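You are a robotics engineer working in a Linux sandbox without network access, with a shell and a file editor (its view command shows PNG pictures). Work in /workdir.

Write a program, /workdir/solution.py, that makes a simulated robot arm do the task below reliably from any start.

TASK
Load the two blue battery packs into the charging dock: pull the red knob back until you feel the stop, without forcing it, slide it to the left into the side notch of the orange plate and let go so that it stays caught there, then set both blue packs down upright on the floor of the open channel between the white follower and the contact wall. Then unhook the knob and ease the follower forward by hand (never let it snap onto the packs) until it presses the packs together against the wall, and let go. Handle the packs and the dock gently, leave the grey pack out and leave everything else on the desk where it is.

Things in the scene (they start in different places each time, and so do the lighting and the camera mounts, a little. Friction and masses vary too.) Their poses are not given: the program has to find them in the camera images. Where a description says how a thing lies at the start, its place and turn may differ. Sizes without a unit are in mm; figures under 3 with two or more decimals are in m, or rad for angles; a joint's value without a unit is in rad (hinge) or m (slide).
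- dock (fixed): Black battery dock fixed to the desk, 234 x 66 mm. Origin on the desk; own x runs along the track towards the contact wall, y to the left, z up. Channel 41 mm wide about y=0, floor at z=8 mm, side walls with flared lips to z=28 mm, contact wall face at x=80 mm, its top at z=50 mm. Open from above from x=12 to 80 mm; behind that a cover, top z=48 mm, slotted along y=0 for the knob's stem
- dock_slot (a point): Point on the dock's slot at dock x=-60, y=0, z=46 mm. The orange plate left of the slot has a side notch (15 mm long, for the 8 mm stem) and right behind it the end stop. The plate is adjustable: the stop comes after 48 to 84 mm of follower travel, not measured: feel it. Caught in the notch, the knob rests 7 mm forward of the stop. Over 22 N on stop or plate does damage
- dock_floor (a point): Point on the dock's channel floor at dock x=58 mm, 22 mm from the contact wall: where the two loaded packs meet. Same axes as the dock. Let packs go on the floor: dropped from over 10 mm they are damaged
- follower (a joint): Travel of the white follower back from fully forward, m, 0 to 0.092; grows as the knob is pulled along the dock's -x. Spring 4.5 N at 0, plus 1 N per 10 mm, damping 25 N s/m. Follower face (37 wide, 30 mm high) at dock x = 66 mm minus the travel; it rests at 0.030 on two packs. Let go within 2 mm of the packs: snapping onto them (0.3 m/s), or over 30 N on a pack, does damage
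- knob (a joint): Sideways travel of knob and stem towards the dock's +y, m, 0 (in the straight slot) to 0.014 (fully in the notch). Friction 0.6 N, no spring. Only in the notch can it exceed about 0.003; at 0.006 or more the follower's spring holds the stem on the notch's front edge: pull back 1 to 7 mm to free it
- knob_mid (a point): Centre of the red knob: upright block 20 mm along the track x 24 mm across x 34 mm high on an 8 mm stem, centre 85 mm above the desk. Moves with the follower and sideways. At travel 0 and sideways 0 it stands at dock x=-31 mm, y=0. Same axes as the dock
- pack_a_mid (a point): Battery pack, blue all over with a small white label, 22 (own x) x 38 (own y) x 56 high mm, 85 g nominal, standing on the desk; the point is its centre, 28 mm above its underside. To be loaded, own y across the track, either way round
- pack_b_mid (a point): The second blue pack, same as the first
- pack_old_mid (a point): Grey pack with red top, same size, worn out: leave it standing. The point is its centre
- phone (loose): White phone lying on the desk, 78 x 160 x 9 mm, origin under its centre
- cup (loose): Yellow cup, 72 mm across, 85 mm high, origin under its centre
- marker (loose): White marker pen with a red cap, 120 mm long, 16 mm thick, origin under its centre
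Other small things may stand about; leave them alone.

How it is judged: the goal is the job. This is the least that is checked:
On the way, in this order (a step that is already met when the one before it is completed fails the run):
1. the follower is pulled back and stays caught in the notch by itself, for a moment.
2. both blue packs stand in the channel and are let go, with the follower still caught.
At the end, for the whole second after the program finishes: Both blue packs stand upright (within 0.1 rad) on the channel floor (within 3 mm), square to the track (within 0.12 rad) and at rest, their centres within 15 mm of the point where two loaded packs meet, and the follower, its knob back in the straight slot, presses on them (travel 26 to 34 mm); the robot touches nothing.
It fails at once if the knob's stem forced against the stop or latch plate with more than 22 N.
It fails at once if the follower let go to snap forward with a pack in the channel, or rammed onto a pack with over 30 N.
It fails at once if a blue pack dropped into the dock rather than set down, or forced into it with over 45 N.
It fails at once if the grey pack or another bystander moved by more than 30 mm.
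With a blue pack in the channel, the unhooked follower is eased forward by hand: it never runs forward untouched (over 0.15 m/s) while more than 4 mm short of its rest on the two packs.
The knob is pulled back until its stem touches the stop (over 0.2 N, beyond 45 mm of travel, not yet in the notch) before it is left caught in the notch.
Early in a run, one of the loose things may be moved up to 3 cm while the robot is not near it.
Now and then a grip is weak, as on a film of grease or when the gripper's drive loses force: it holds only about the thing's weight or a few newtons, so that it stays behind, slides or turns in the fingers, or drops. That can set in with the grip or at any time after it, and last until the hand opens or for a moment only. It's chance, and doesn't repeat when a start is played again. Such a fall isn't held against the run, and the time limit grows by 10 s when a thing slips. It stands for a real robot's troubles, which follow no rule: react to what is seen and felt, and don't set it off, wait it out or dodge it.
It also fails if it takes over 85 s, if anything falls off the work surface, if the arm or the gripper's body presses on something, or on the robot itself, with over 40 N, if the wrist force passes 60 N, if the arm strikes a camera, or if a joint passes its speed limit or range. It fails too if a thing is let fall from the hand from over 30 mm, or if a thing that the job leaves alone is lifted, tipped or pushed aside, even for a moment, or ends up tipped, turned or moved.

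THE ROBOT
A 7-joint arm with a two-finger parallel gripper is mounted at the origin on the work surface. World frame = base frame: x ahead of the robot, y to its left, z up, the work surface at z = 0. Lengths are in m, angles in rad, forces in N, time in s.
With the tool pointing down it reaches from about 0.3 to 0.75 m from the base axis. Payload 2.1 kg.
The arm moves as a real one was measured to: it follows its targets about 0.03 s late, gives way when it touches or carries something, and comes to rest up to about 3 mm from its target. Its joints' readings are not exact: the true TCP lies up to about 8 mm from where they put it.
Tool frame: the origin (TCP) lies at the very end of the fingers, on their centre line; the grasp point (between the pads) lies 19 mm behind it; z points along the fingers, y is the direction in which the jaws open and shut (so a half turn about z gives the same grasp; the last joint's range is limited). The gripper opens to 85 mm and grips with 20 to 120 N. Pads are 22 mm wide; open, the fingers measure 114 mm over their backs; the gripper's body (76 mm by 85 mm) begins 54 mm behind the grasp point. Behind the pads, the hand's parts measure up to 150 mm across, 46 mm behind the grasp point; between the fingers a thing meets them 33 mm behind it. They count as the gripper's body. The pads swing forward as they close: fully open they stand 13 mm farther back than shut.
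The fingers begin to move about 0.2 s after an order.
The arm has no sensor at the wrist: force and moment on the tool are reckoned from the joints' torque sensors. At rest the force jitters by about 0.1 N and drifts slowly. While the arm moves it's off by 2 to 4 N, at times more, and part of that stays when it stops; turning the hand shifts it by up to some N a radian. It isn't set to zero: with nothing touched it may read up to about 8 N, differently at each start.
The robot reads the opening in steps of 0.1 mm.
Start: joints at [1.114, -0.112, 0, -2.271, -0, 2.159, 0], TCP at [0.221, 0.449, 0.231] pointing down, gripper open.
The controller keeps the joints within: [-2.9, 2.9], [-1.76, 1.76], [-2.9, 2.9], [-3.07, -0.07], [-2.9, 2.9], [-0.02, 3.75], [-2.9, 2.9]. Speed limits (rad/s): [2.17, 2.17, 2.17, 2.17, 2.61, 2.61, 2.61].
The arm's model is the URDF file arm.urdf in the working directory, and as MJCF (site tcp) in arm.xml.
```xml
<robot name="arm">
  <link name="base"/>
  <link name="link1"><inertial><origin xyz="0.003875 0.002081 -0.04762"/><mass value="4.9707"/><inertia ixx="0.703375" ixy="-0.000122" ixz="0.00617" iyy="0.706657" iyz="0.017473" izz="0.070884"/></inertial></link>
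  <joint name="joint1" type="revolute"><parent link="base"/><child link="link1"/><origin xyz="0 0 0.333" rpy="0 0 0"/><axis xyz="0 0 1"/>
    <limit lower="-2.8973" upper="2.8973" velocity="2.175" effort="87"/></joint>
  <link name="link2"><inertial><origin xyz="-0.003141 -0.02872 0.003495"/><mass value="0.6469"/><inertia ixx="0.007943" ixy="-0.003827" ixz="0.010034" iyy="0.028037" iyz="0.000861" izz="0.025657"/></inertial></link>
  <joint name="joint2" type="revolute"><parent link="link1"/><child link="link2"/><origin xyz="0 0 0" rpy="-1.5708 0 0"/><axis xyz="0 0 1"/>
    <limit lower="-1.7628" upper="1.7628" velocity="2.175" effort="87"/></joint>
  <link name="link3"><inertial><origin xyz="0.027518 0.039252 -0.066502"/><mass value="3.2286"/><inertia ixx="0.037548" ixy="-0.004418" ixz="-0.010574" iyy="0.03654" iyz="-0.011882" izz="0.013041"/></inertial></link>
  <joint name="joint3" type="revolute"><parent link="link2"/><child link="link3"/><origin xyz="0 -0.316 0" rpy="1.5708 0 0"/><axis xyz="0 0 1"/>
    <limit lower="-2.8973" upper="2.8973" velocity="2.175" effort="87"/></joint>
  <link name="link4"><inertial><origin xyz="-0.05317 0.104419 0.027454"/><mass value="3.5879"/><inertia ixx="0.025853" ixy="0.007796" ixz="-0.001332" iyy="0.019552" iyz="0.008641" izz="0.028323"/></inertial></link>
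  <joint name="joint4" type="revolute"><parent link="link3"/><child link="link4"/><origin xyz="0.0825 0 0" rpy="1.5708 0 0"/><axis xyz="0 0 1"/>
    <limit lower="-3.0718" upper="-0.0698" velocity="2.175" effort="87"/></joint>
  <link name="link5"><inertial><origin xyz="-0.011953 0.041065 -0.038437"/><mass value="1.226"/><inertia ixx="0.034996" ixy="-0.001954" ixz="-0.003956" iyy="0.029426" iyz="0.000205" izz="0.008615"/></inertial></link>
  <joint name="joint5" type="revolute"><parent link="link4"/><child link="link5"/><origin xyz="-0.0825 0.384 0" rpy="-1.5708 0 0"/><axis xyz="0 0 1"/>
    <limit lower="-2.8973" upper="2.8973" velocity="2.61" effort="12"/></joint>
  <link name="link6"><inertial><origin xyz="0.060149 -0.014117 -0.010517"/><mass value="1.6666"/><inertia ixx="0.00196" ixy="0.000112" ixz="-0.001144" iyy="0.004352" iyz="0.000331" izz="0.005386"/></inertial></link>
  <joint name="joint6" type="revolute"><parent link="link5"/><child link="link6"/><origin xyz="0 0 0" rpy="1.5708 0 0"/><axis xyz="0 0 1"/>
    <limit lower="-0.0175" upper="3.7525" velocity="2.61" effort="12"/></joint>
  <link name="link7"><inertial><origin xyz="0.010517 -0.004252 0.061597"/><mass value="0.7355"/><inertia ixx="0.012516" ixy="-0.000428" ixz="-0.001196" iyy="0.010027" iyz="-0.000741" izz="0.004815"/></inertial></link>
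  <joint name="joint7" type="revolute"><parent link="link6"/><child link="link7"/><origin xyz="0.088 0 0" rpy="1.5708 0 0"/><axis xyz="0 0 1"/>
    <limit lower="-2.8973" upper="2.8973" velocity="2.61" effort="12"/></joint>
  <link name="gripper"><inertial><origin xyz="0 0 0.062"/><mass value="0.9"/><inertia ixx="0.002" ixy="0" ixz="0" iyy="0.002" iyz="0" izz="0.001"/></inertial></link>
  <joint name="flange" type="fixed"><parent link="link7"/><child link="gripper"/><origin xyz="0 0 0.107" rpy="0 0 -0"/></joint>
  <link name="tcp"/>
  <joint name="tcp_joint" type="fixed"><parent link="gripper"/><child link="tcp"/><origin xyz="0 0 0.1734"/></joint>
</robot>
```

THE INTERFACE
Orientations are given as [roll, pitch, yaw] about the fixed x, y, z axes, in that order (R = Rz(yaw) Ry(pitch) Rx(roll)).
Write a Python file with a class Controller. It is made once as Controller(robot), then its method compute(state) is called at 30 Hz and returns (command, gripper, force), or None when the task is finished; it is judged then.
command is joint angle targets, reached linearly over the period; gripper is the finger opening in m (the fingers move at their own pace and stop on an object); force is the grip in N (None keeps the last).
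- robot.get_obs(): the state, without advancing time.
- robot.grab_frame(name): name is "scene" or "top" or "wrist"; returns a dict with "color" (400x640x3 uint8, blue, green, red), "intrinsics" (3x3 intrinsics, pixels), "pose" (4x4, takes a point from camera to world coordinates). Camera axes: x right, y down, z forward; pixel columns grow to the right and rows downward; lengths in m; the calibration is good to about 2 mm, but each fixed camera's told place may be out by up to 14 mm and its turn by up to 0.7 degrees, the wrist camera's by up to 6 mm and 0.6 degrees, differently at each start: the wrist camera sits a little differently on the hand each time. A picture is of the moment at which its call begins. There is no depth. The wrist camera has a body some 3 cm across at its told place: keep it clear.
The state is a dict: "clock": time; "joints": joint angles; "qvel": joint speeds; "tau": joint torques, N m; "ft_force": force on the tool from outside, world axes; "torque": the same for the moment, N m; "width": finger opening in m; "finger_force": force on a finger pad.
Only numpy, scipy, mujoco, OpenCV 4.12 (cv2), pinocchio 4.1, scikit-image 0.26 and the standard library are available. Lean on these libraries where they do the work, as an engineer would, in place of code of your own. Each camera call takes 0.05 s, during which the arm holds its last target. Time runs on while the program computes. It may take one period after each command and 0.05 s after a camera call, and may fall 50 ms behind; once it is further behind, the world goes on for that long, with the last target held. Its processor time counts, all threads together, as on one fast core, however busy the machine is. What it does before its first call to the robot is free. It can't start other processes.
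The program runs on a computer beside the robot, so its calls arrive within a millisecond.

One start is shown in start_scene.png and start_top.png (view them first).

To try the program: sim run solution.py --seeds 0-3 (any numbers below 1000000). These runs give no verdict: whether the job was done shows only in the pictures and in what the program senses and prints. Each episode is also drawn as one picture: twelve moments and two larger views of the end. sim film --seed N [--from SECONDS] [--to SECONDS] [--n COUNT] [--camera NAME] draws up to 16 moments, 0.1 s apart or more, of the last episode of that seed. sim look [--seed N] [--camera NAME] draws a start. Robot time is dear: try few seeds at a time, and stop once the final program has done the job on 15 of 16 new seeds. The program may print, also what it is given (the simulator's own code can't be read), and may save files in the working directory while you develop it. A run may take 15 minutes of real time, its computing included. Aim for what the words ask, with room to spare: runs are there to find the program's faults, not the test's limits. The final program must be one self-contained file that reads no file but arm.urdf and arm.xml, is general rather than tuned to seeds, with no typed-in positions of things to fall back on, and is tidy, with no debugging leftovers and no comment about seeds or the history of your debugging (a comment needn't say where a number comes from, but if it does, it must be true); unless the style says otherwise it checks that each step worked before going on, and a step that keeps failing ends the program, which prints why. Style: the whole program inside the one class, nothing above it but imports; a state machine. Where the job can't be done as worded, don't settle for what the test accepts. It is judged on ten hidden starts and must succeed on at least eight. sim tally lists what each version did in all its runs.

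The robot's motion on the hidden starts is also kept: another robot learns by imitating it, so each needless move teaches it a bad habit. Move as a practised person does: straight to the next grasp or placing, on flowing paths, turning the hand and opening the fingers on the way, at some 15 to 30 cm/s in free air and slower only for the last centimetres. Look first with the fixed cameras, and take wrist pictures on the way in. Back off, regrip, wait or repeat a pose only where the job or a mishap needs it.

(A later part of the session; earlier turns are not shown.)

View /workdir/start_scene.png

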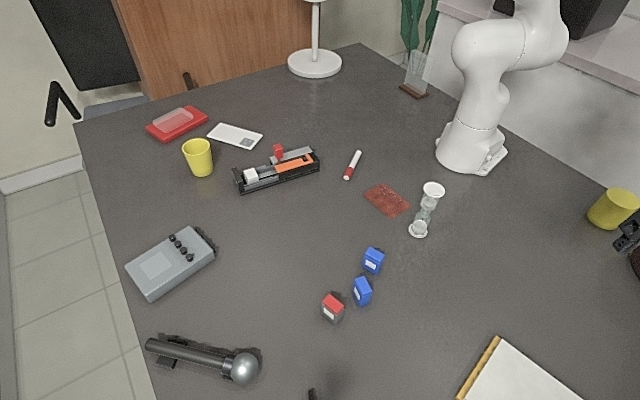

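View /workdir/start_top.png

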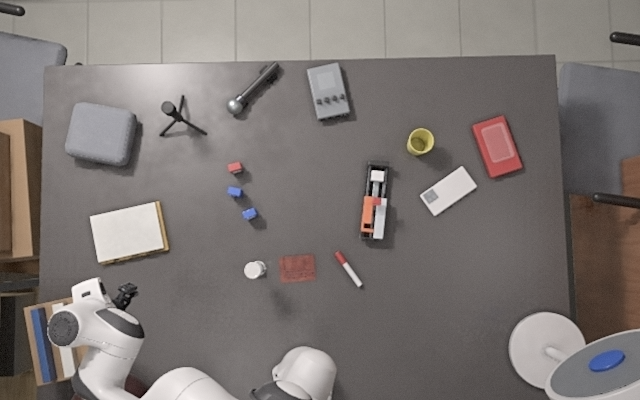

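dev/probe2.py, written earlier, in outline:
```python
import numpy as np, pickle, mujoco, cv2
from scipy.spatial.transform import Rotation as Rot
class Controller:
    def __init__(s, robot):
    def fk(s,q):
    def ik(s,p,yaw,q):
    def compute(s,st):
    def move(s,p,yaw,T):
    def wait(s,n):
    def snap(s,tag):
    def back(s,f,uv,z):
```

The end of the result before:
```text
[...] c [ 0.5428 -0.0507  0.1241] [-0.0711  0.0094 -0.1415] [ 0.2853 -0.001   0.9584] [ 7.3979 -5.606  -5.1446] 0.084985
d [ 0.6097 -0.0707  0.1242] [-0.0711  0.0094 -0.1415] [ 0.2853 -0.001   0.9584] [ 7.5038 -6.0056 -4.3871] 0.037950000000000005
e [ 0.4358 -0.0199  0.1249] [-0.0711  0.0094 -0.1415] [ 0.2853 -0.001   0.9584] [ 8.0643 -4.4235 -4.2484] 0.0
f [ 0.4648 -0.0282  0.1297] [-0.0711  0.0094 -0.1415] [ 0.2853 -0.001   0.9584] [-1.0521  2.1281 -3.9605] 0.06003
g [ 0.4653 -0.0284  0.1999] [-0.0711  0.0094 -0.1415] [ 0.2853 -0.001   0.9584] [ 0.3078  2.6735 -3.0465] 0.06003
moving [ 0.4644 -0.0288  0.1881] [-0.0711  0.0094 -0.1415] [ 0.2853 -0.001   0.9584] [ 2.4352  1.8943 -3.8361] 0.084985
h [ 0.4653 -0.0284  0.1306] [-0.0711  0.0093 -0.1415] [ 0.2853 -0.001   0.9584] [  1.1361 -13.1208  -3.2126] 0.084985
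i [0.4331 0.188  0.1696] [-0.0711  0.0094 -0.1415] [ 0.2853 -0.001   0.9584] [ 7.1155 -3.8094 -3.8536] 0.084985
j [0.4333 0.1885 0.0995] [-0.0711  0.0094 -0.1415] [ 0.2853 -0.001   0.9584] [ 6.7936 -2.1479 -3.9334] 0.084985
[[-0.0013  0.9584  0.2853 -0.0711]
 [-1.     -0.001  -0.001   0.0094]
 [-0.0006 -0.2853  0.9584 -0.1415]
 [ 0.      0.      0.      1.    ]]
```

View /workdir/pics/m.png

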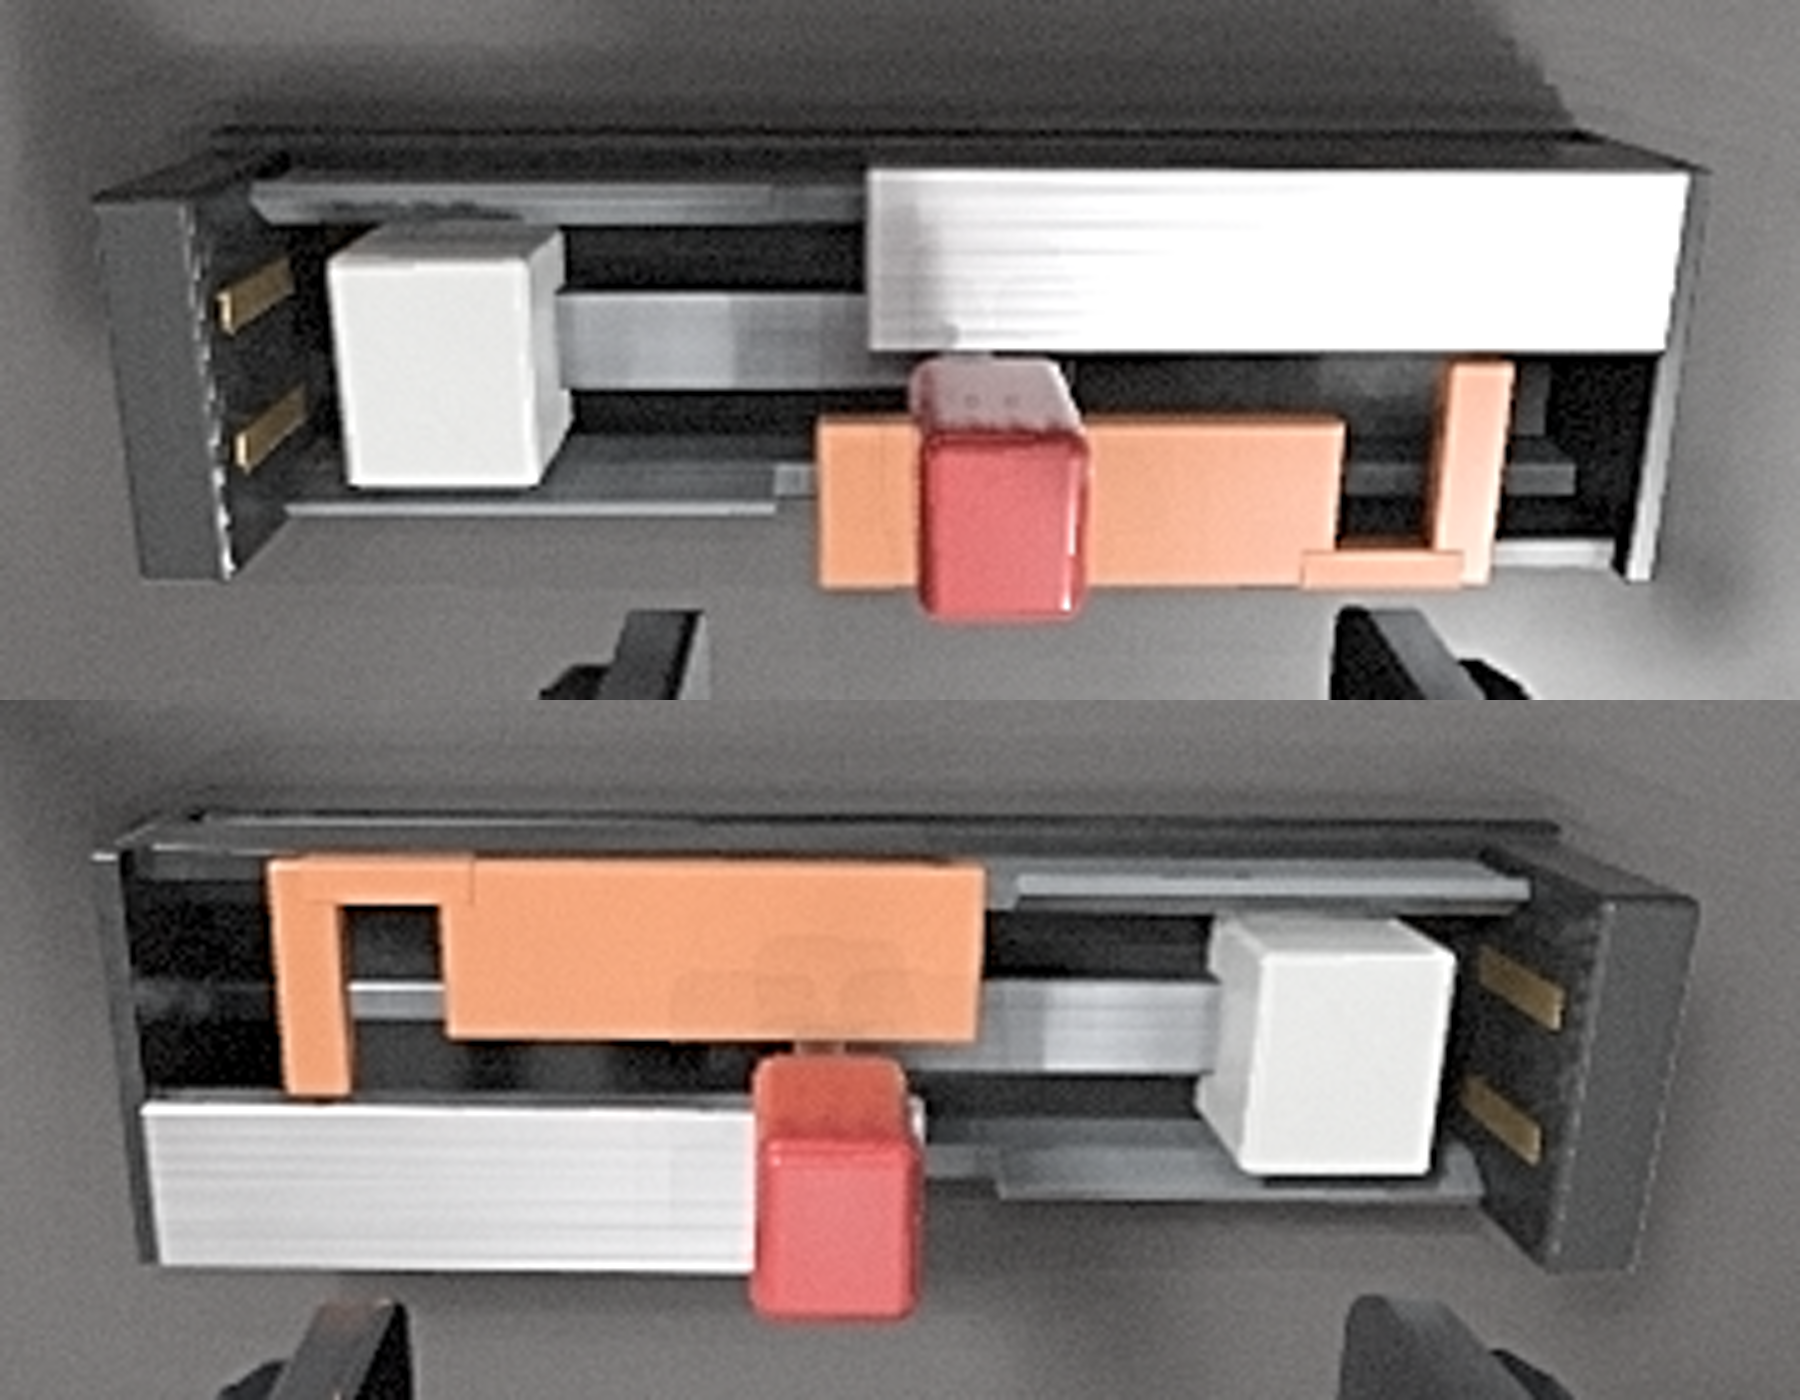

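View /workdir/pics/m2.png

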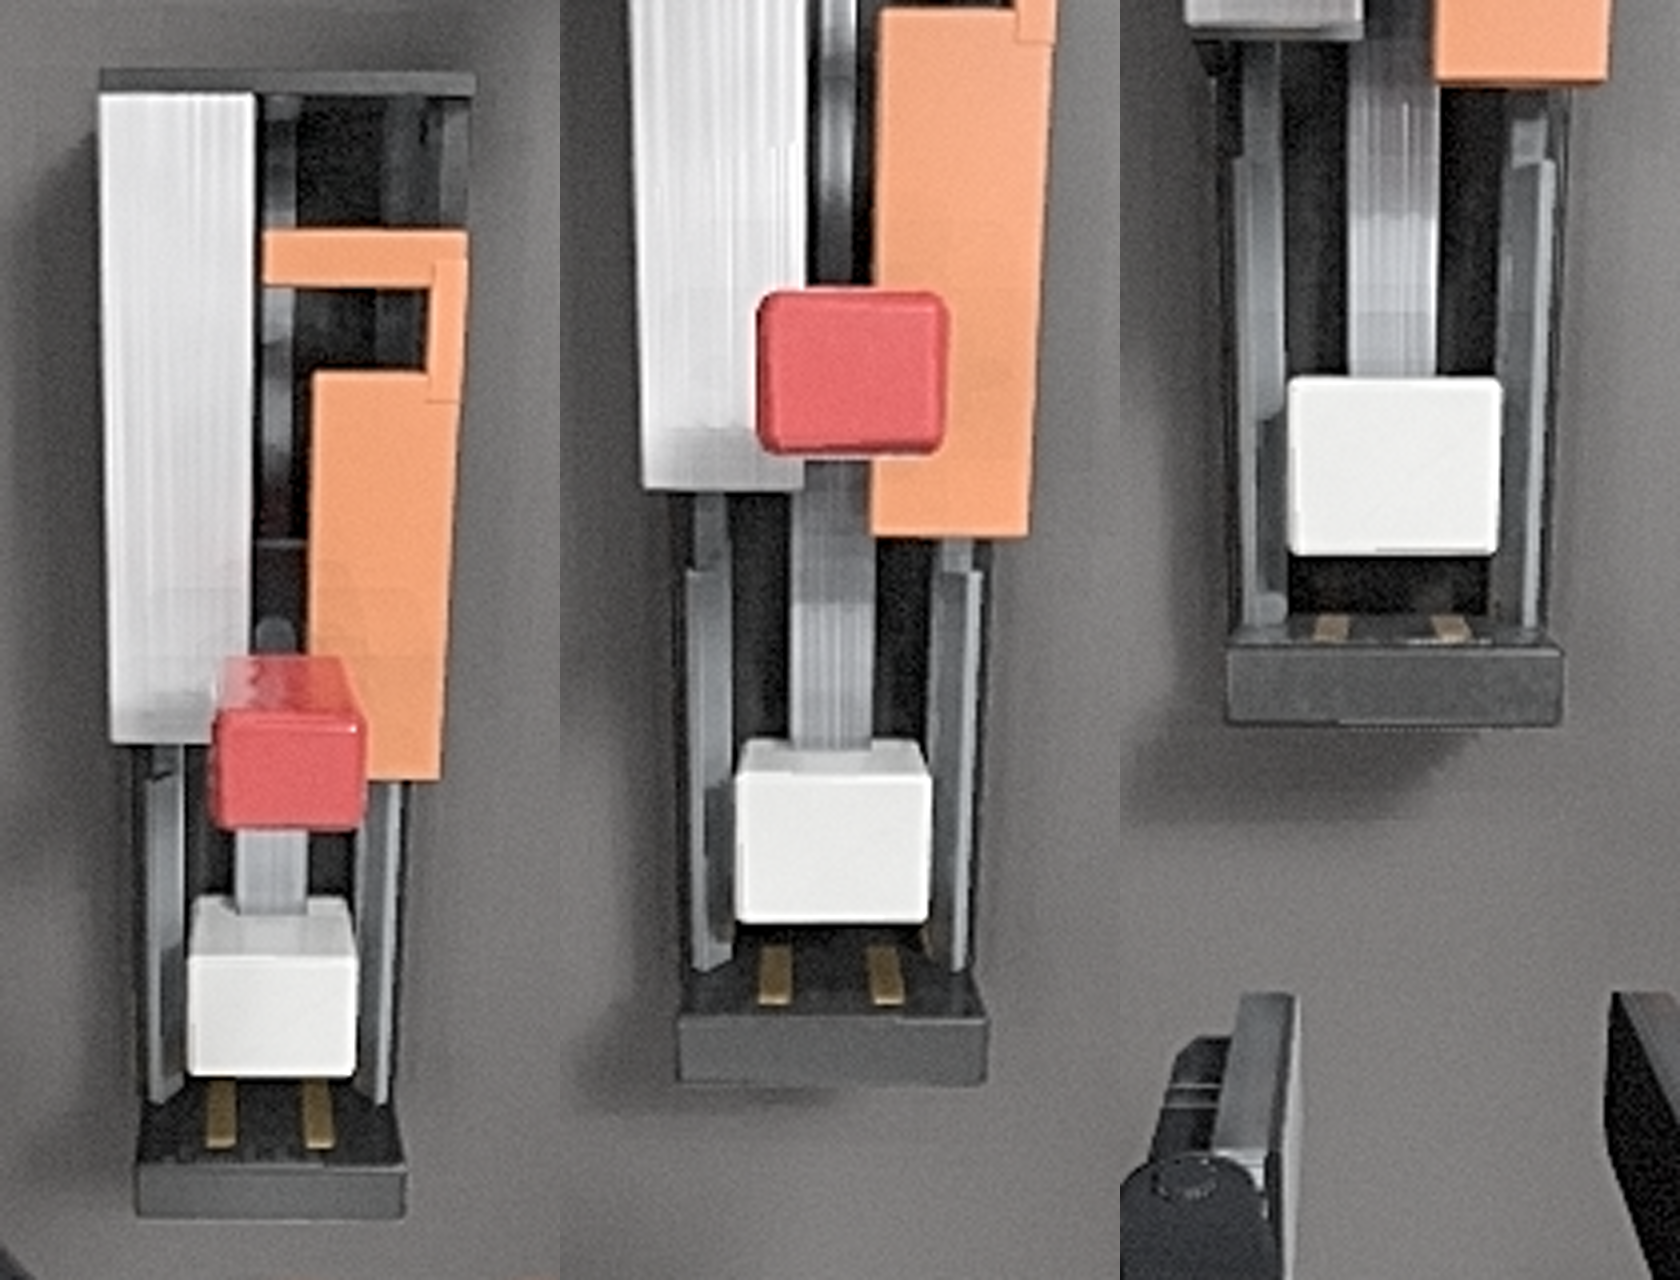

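```bash
cd /workdir; cat > dev/ba.py <<'E'
import cv2,numpy as np,pickle,sys
from scipy.optimize import least_squares
from scipy.spatial.transform import Rotation as Rot
np.set_printoptions(precision=2,suppress=True,linewidth=150)
log,pics=pickle.load(open('data/probe2.pkl','rb'))
F={p[0]:p[1] for p in pics}
V={'f':((140,130,5,0,0),dict(sfo=(867,169),sfi=(870,350),sro=(1690,173),sri=(1665,351),ofi=(818,422),ofo=(820,586),onf=(1343,423),osr=(1513,363),osf=(1450,363),oro=(1489,584),onr=(1433,549),ffm=(329,262),ffp=(349,487),frm=(527,262),frp=(537,487),wom=(96,203),wim=(188,203),wop=(142,577),wip=(226,577),kfm=(919,434),krm=(1091,434),kfp=(922,620),krp=(1084,620))),
'h':((170,140,5,0,700),dict(sri=(143,1104),sro=(162,1265),sfi=(924,1103),ofo=(984,866),ofi=(978,1039),onf=(448,1037),osf=(350,1095),osr=(287,1095),oro=(268,860),onr=(339,905),frp=(1264,952),ffp=(1455,952),ffm=(1430,1174),frm=(1247,1174),wip=(1607,902),wop=(1698,902),wom=(1640,1270),wim=(1553,1270),krp=(760,1145),kfp=(922,1145),kfm=(916,1316),krm=(755,1316))),
'b':((260,40,4,0,0),dict(sro=(99,95),sri=(255,95),sfo=(111,742),osr=(264,232),oro=(467,233),osf=(264,283),onr=(430,286),onf=(313,373),ofo=(440,778),frm=(189,957),frp=(358,957),ffm=(190,1076),ffp=(354,1076),wim=(137,1162),wip=(407,1162),wom=(138,1217),wop=(404,1217))),
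'c':((260,0,4,560,0),dict(sfo=(644,488),sfi=(803,488),ofi=(871,535),ofo=(1028,536),onf=(880,11),krm=(757,292),krp=(950,292),kfm=(759,455),kfp=(944,455),frm=(735,772),frp=(932,772),ffm=(737,922),ffp=(928,922),wim=(679,1016),wip=(990,1016),wom=(680,1083),wop=(985,1083))),
'd':((260,0,4,1120,0),dict(frm=(1288,378),frp=(1503,378),ffm=(1290,555),ffp=(1499,555),wim=(1228,648),wip=(1563,648),wom=(1229,722),wop=(1560,722),ofi=(1436,79),ofo=(1607,79)))}
names=list(V['f'][1])
def res(x):
    D=np.eye(4); D[:3,:3]=Rot.from_rotvec(x[3:6]).as_matrix(); D[:3,3]=x[:3]
    P=dict(zip(names,x[6:].reshape(-1,3))); r=[]
    for t,((x0,y0,k,ox,oy),pts) in V.items():
        T=np.linalg.inv(F[t]['pose']@D)
        for n,(X,Y) in pts.items():
            c=F[t]['intrinsics']@(T[:3,:3]@P[n]+T[:3,3]); r+=list(c[:2]/c[2]-[x0+(X-ox+.5)/k-.5,y0+(Y-oy+.5)/k-.5])
    return np.r_[r,x[:3]/0.004*.3,x[3:6]/0.007*.3]
s=least_squares(res,np.r_[np.zeros(6),np.tile([.47,-.03,.05],len(names))],x_scale=0.001)
print(s.x[:6]*1000,np.std(s.fun))
P=dict(zip(names,s.x[6:].reshape(-1,3)))
ex=P['sfo']+P['sfi']-P['sro']-P['sri']; yaw=np.arctan2(ex[1],ex[0]); R=Rot.from_euler('z',yaw).as_matrix()
o=(P['wim']+P['wip'])/2-R@[.08,0,.05]; print(o*1000,yaw)
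for n in names: print(n,R.T@(P[n]-o)*1000)
E
python dev/ba.py
```

```text
[-1.99 -4.52 -0.16  3.14  2.4  11.37] 0.38207690517741105
[494.49 -40.51   2.92] -0.3022054829808049
sfo [-15.86 -33.22  44.86]
sfi [-16.    -5.8   42.51]
sro [-134.95  -32.99   43.47]
sri [-135.22   -6.03   43.38]
ofi [-8.25  5.45 43.93]
ofo [-8.38 32.21 44.4 ]
onf [-87.8    5.19  43.4 ]
osr [-112.69   -4.19   43.87]
osf [-103.58   -4.13   43.24]
oro [-112.92   32.02   43.7 ]
onr [-103.35   25.72   44.23]
ffm [ 65.07 -18.13  39.47]
ffp [65.02 18.25 39.09]
frm [ 35.62 -18.24  39.34]
frp [35.55 18.04 39.  ]
wom [ 92.8  -28.78  51.23]
wim [ 79.92 -28.85  50.23]
wop [92.98 28.74 50.6 ]
wip [80.08 28.85 49.77]
kfm [-22.69 -12.13  98.66]
krm [-42.04 -12.26  98.65]
kfp [-23.    10.72 100.18]
krp [-41.89  10.67 100.27]
```

```bash
cd /workdir; cat > dev/plot.py <<'E'
import cv2,numpy as np
def plot(t,rows,fn,W=1700,H=230,marks=()):
    out=[]
    t=np.asarray(t)
    for name,Y in rows:
        Y=np.asarray(Y,float).reshape(len(t),-1); im=np.full((H,W,3),255,np.uint8); lo,hi=np.nanmin(Y),np.nanmax(Y)+1e-9
        X=(60+(t-t[0])/(t[-1]-t[0])*(W-70)).astype(int)
        for v in np.linspace(lo,hi,6):
            y=int(H-12-(v-lo)/(hi-lo)*(H-30)); cv2.line(im,(60,y),(W,y),(225,)*3); cv2.putText(im,'%.1f'%v,(0,y+4),0,.4,(0,0,0))
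        for s in np.arange(np.ceil(t[0]),t[-1]):
            x=int(np.interp(s,t,X)); cv2.line(im,(x,0),(x,H),(225,)*3); cv2.putText(im,'%d'%s,(x,H-1),0,.35,(0,0,0))
        for s,l in marks:
            if t[0]<=s<=t[-1]:
                x=int(np.interp(s,t,X)); cv2.line(im,(x,0),(x,H),(200,150,200)); cv2.putText(im,l,(x,26),0,.35,(120,0,120))
        for y,c in zip(Y.T,[(0,0,220),(0,150,0),(220,0,0),(0,0,0)]):
            cv2.polylines(im,[np.c_[X,H-12-(y-lo)/(hi-lo)*(H-30)].astype(np.int32)],False,c,1,cv2.LINE_AA)
        cv2.putText(im,name,(70,12),0,.5,(0,0,0)); out.append(im)
    cv2.imwrite(fn,np.vstack(out))
E
python -c "
import sys,pickle,numpy as np; sys.path.insert(0,'dev')
from plot import plot; from probe2 import Controller
c=Controller(None); log,pics=pickle.load(open('data/probe2.pkl','rb'))
t=[l[0]['clock'] for l in log]; P=np.array([c.fk(l[0]['joints'])[0] for l in log]); C=np.array([l[2] for l in log])
plot(t,[('pos',C*1e3),('err vs cmd 2 ticks ago',np.clip((P-np.roll(C,2,0))*1e3,-4,4)),('F',[l[0]['ft_force'] for l in log]),('w',[l[0]['width']*1e3 for l in log]),('yaw',[l[3] for l in log])],'pics/m.png')
"
```

View /workdir/pics/m.png

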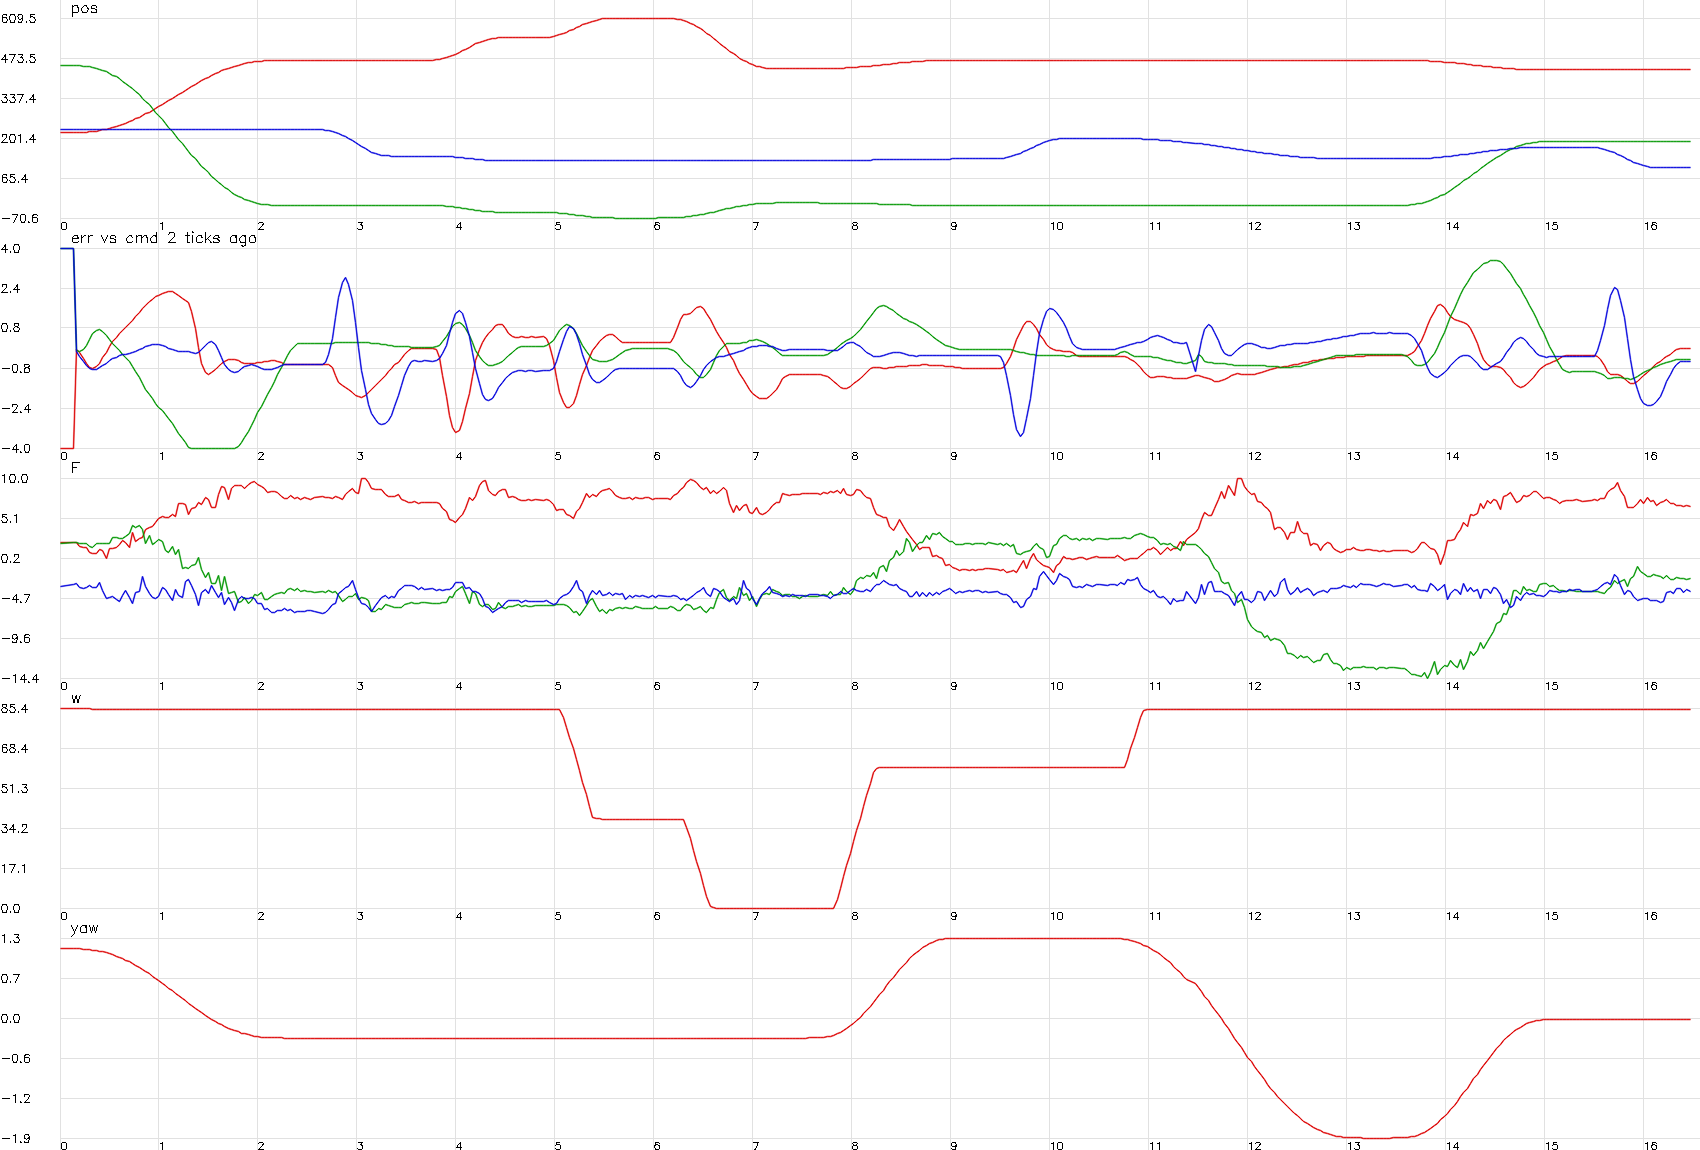

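```bash
cd /workdir; cat > dev/vis.py <<'E'
import itertools
import cv2
import numpy as np
import pinocchio as pin
from scipy.optimize import least_squares

class Controller:
    JOINTS, MOUNT, SHAKE = slice(0, 7), slice(7, 13), slice(13, 19)
    DOCK, STOP, TRAVEL, SIDE, PACK = slice(19, 22), 22, 23, 24, slice(25, 31)
    PARTS = {
        "strip": ((-0.0755, -0.0195, 0.045), (0.0595, 0.0135, 0), 0, "white"),
        "plate": ((0.020, 0.0188, 0.045), (0.040, 0.0135, 0), 0, "orange"),
        "stop": ((-0.0395, 0.014, 0.045), (0.0045, 0.0182, 0), 0, "orange"),
        "follower": ((0.051, 0, 0.024), (0.015, 0.0185, 0.015), 0.001, "white"),
        "knob": ((-0.031, 0, 0.085), (0.010, 0.012, 0.017), 0.003, "red"),
        "pack": ((0, 0, 0), (0.011, 0.019, 0.028), 0.0015, "blue")}
    COLOURS = {
        "white": ((1, 0, 0), [((0, 0, 140), (180, 45, 255))]),
        "orange": ((-0.5, 0, 1), [((7, 70, 120), (20, 255, 255))]),
        "red": ((1, -2, 1), [((0, 70, 70), (5, 255, 255)), ((168, 70, 70), (180, 255, 255))]),
        "blue": ((1, 0, -1), [((102, 110, 45), (125, 255, 255))])}
    CORNERS = np.array(list(itertools.product((-1, 1), repeat=3)))
    def __init__(self):
        self.model = pin.buildModelFromUrdf("arm.urdf"); self.data = self.model.createData(); self.tcp = self.model.getFrameId("tcp")
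        self.pack_base=pin.SE3.Identity()
    def forward(self, q):
        pin.forwardKinematics(self.model, self.data, q)
        return pin.updateFramePlacement(self.model, self.data, self.tcp).copy()
    def camera(self, x, view):
        return self.forward(view["joints"] + x[self.JOINTS]) * view["mount"] * pin.exp6(x[self.MOUNT] + x[self.SHAKE])
    def dock(self,x):
        return pin.SE3(pin.rpy.rpyToMatrix(0,0,x[21]),np.r_[x[19:21],0])
    def frame(self,part,x):
        if part=='pack': return self.pack_base*pin.exp6(x[self.PACK])
        back={'strip':0,'plate':x[self.STOP],'stop':x[self.STOP]}.get(part,x[self.TRAVEL])
        return self.dock(x)*pin.SE3(np.eye(3),np.array([-back,x[self.SIDE]*(part=='knob'),0]))
    def project(self,view,pose,points):
        p=(points@pose.rotation.T+pose.translation)@view['K'].T
        return p[:,:2]/p[:,2:]
    def mask(self,image,colour):
        hsv=cv2.cvtColor(image,cv2.COLOR_BGR2HSV)
        return sum(cv2.inRange(hsv,lo,hi) for lo,hi in self.COLOURS[colour][1])
    def edges(self,view,part,pose,reach):
        centre,half,radius,colour=self.PARTS[part]
        corners=centre+self.CORNERS*(np.array(half)-radius)
        uv=self.project(view,pose,corners); eye=pose.inverse().translation
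        ring=cv2.convexHull(uv.astype(np.float32),returnPoints=False).ravel()
        points,normals,info=[],[],[]
        for a,b in zip(ring,np.roll(ring,-1)):
            length=np.linalg.norm(uv[b]-uv[a])
            if length<8 or (part in('follower','knob') and min(self.CORNERS[[a,b],2])<0): continue
            out=np.cross(corners[b]-eye,corners[a]-eye); out/=np.linalg.norm(out)
            t=np.linspace(3/length,1-3/length,int(np.clip(length/4,2,20)))[:,None]
            points.append(corners[a]+t*(corners[b]-corners[a])+radius*out)
            normals.append(np.tile((uv[b]-uv[a])[::-1]*(1,-1)/length,(len(t),1)))
            info.append(np.c_[self.CORNERS[a]+t*(self.CORNERS[b]-self.CORNERS[a]),np.tile(out,(len(t),1))])
        points,normals,info=np.vstack(points),np.vstack(normals),np.vstack(info)
        uv=self.project(view,pose,points)
        steps=np.arange(-reach-2,reach+2.1,0.5)
        grid=(uv[:,None]+steps[:,None]*normals[:,None]).astype(np.float32)
        strip=cv2.remap(view['image'],grid,None,cv2.INTER_LINEAR,borderMode=cv2.BORDER_REPLICATE)
        drop=-np.gradient(strip@np.array(self.COLOURS[colour][0],float),axis=1)
        inside=np.roll(self.mask(strip,colour)>0,4,axis=1)
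        score=(drop*inside*np.exp(-0.5*(steps/reach)**2))[:,4:-4]
        best=score.argmax(axis=1)+4
        near=best[:,None]+np.arange(-3,4)
        w=np.take_along_axis(drop,near,1).clip(1e-3)**2
        shift=(w*steps[near]).sum(1)/w.sum(1)
        good=(score.max(axis=1)>5)&np.all((uv>4)&(uv<(635,395)),axis=1)
        return points[good],normals[good],((uv*normals).sum(1)+shift)[good],info[good]
E
cat > dev/calib.py <<'E'
import sys,pickle; sys.path.insert(0,'dev')
from vis import *
np.set_printoptions(precision=2,suppress=True,linewidth=150)
c=Controller(); log,pics=pickle.load(open('data/probe2.pkl','rb'))
V={t:dict(image=cv2.GaussianBlur(f['color'],(0,0),.7),K=f['intrinsics'],joints=st['joints'],mount=c.forward(st['joints']).inverse()*pin.SE3(f['pose'])) for t,f,st in pics}
del V['start']
x=np.zeros(31); x[7:13]=np.array([-1.99,-4.52,-0.16,3.14,2.4,11.37])/1e3; x[19:22]=.4945,-.0405,-.302; x[22]=.0685
names=['strip','plate','stop','follower','knob']
sig=np.r_[[.004]*7,[.003]*3,[.006]*3]
def unpack(z):
    y=x.copy(); y[:13]=z[:13]; y[19:22]=z[13:16]; return y,z[16:].reshape(5,7)
z=np.r_[x[:13],x[19:22],np.zeros(35)]
P0=dict(c.PARTS); D=np.zeros((5,7))
ds=np.full((5,7),.003); ds[:3,5:]=1e-6; ds[3,[1,2,5]]=1e-6,.003,1e-6; ds[4,[0,1,2,5]]=1e-6; ds[3,6]=1e-6
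for reach in (8,4,3,2):
    y,D=unpack(z)
    for n,d in zip(names,D): c.PARTS[n]=(P0[n][0]+d[:3],P0[n][1]+d[3:6]*[1,1,P0[n][1][2]>0],max(0,P0[n][2]+d[6]*(P0[n][2]>0)),P0[n][3])
    M=[(t,i,n,c.edges(v,n,c.camera(y,v).inverse()*c.frame(n,y),reach)) for t,v in V.items() for i,n in enumerate(names)]
    def res(z,split=False):
        y,E=unpack(z); E=E-D; r=[]
        for t,i,n,(P,N,d,I) in M:
            Q=P+E[i,:3]+I[:,:3]*(E[i,3:6]-E[i,6])+I[:,3:]*E[i,6]
            r.append((c.project(V[t],c.camera(y,V[t]).inverse()*c.frame(n,y),Q)*N).sum(1)-d)
        return r if split else np.r_[np.concatenate(r),z[:13]/sig*.5,z[16:]/ds.ravel()*.5]
    z=least_squares(res,z,loss='soft_l1',f_scale=.4,x_scale=1e-3).x
print(z[:7]*1e3,z[7:13]*1e3,z[13:16]*1e3)
y,E=unpack(z)
for n,d in zip(names,E): print(n,(P0[n][0]+d[:3])*1e3,(P0[n][1]+d[3:6])*1e3,(P0[n][2]+d[6])*1e3)
R=res(z,True)
for t in V: print(t,[f'{n} {len(r)} {np.median(r):.2f} {np.median(abs(r)):.2f}' for (tt,i,n,_),r in zip(M,R) if tt==t and len(r)])
ims=[]
for t in ('b','c','f','h','moving','i'):
    im=cv2.resize(V[t]['image'],None,fx=3,fy=3,interpolation=cv2.INTER_CUBIC); U=[]
    for (tt,i,n,(P,N,d,I)),r in zip(M,R):
        if tt==t:
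            uv=c.project(V[t],c.camera(y,V[t]).inverse()*c.frame(n,y),P); U.append(uv)
            for u,rr,nn in zip(uv,r,N): cv2.circle(im,tuple(((u-rr*nn)*3+1).round().astype(int)),2,(0,255,0) if abs(rr)<.7 else (255,0,255),-1)
    m=np.vstack(U); m=((m.max(0)+m.min(0))/2*3).astype(int); ims.append(cv2.getRectSubPix(im,(900,640),tuple(map(float,m))))
cv2.imwrite('pics/m.png',np.vstack([np.hstack(ims[i:i+2]) for i in (0,2,4)]))
E
python dev/calib.py
```

View /workdir/pics/m.png

```text
[  0.     6.42   6.68   0.96  -4.46 -14.66   1.22] [-2.55 -3.67 -1.81  4.26  5.44  8.46] [ 487.52  -37.49 -289.86]
strip [-74.97 -19.44  45.7 ] [59.82 13.64  0.  ] -5.091903076334619e-06
plate [20.69 18.89 45.18] [40.09 13.57 -0.  ] 2.781075461056288e-05
stop [-39.28  14.31  45.26] [ 5.06 18.25 -0.  ] 2.2585707323920834e-05
follower [50.94  0.   23.74] [14.92 18.42 15.  ] 1.0000013020967147
knob [-31.  -0.  85.] [ 9.7  11.76 17.  ] 2.5746884726983392
a ['strip 48 -0.09 0.09', 'plate 41 -0.05 0.07', 'stop 21 0.06 0.07', 'follower 17 0.03 0.11', 'knob 13 -0.02 0.08']
b ['strip 52 0.02 0.07', 'plate 45 0.08 0.09', 'stop 28 0.13 0.17', 'follower 23 0.02 0.05', 'knob 17 0.04 0.07']
c ['strip 30 0.04 0.10', 'plate 42 0.07 0.13', 'follower 27 0.01 0.10', 'knob 25 0.03 0.23']
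d ['strip 11 0.04 0.16', 'plate 14 0.36 0.36', 'follower 44 -0.08 0.15']
e ['strip 54 0.07 0.11', 'plate 36 0.04 0.11', 'stop 30 0.03 0.11', 'follower 4 -0.15 0.15']
f ['strip 58 0.07 0.16', 'plate 42 0.22 0.24', 'stop 12 0.06 0.36', 'follower 18 0.10 0.11', 'knob 13 -0.09 0.29']
g ['strip 54 -0.12 0.13', 'plate 40 -0.01 0.11', 'stop 19 0.07 0.09', 'follower 15 0.07 0.08', 'knob 9 -0.08 0.09']
moving ['strip 52 -0.13 0.16', 'plate 45 0.03 0.11', 'stop 21 0.11 0.11', 'follower 14 0.03 0.06', 'knob 10 0.13 0.22']
h ['strip 41 -0.09 0.10', 'plate 54 -0.12 0.22', 'stop 26 0.06 0.11', 'follower 18 0.13 0.13', 'knob 13 -0.12 0.14']
i ['strip 44 0.11 0.11', 'plate 53 -0.18 0.22', 'stop 24 -0.14 0.17', 'follower 14 -0.08 0.12', 'knob 10 0.03 0.18']
j ['strip 18 -0.12 0.24', 'plate 58 -0.08 0.24', 'stop 33 -0.52 0.54', 'follower 10 -0.05 0.05']
```

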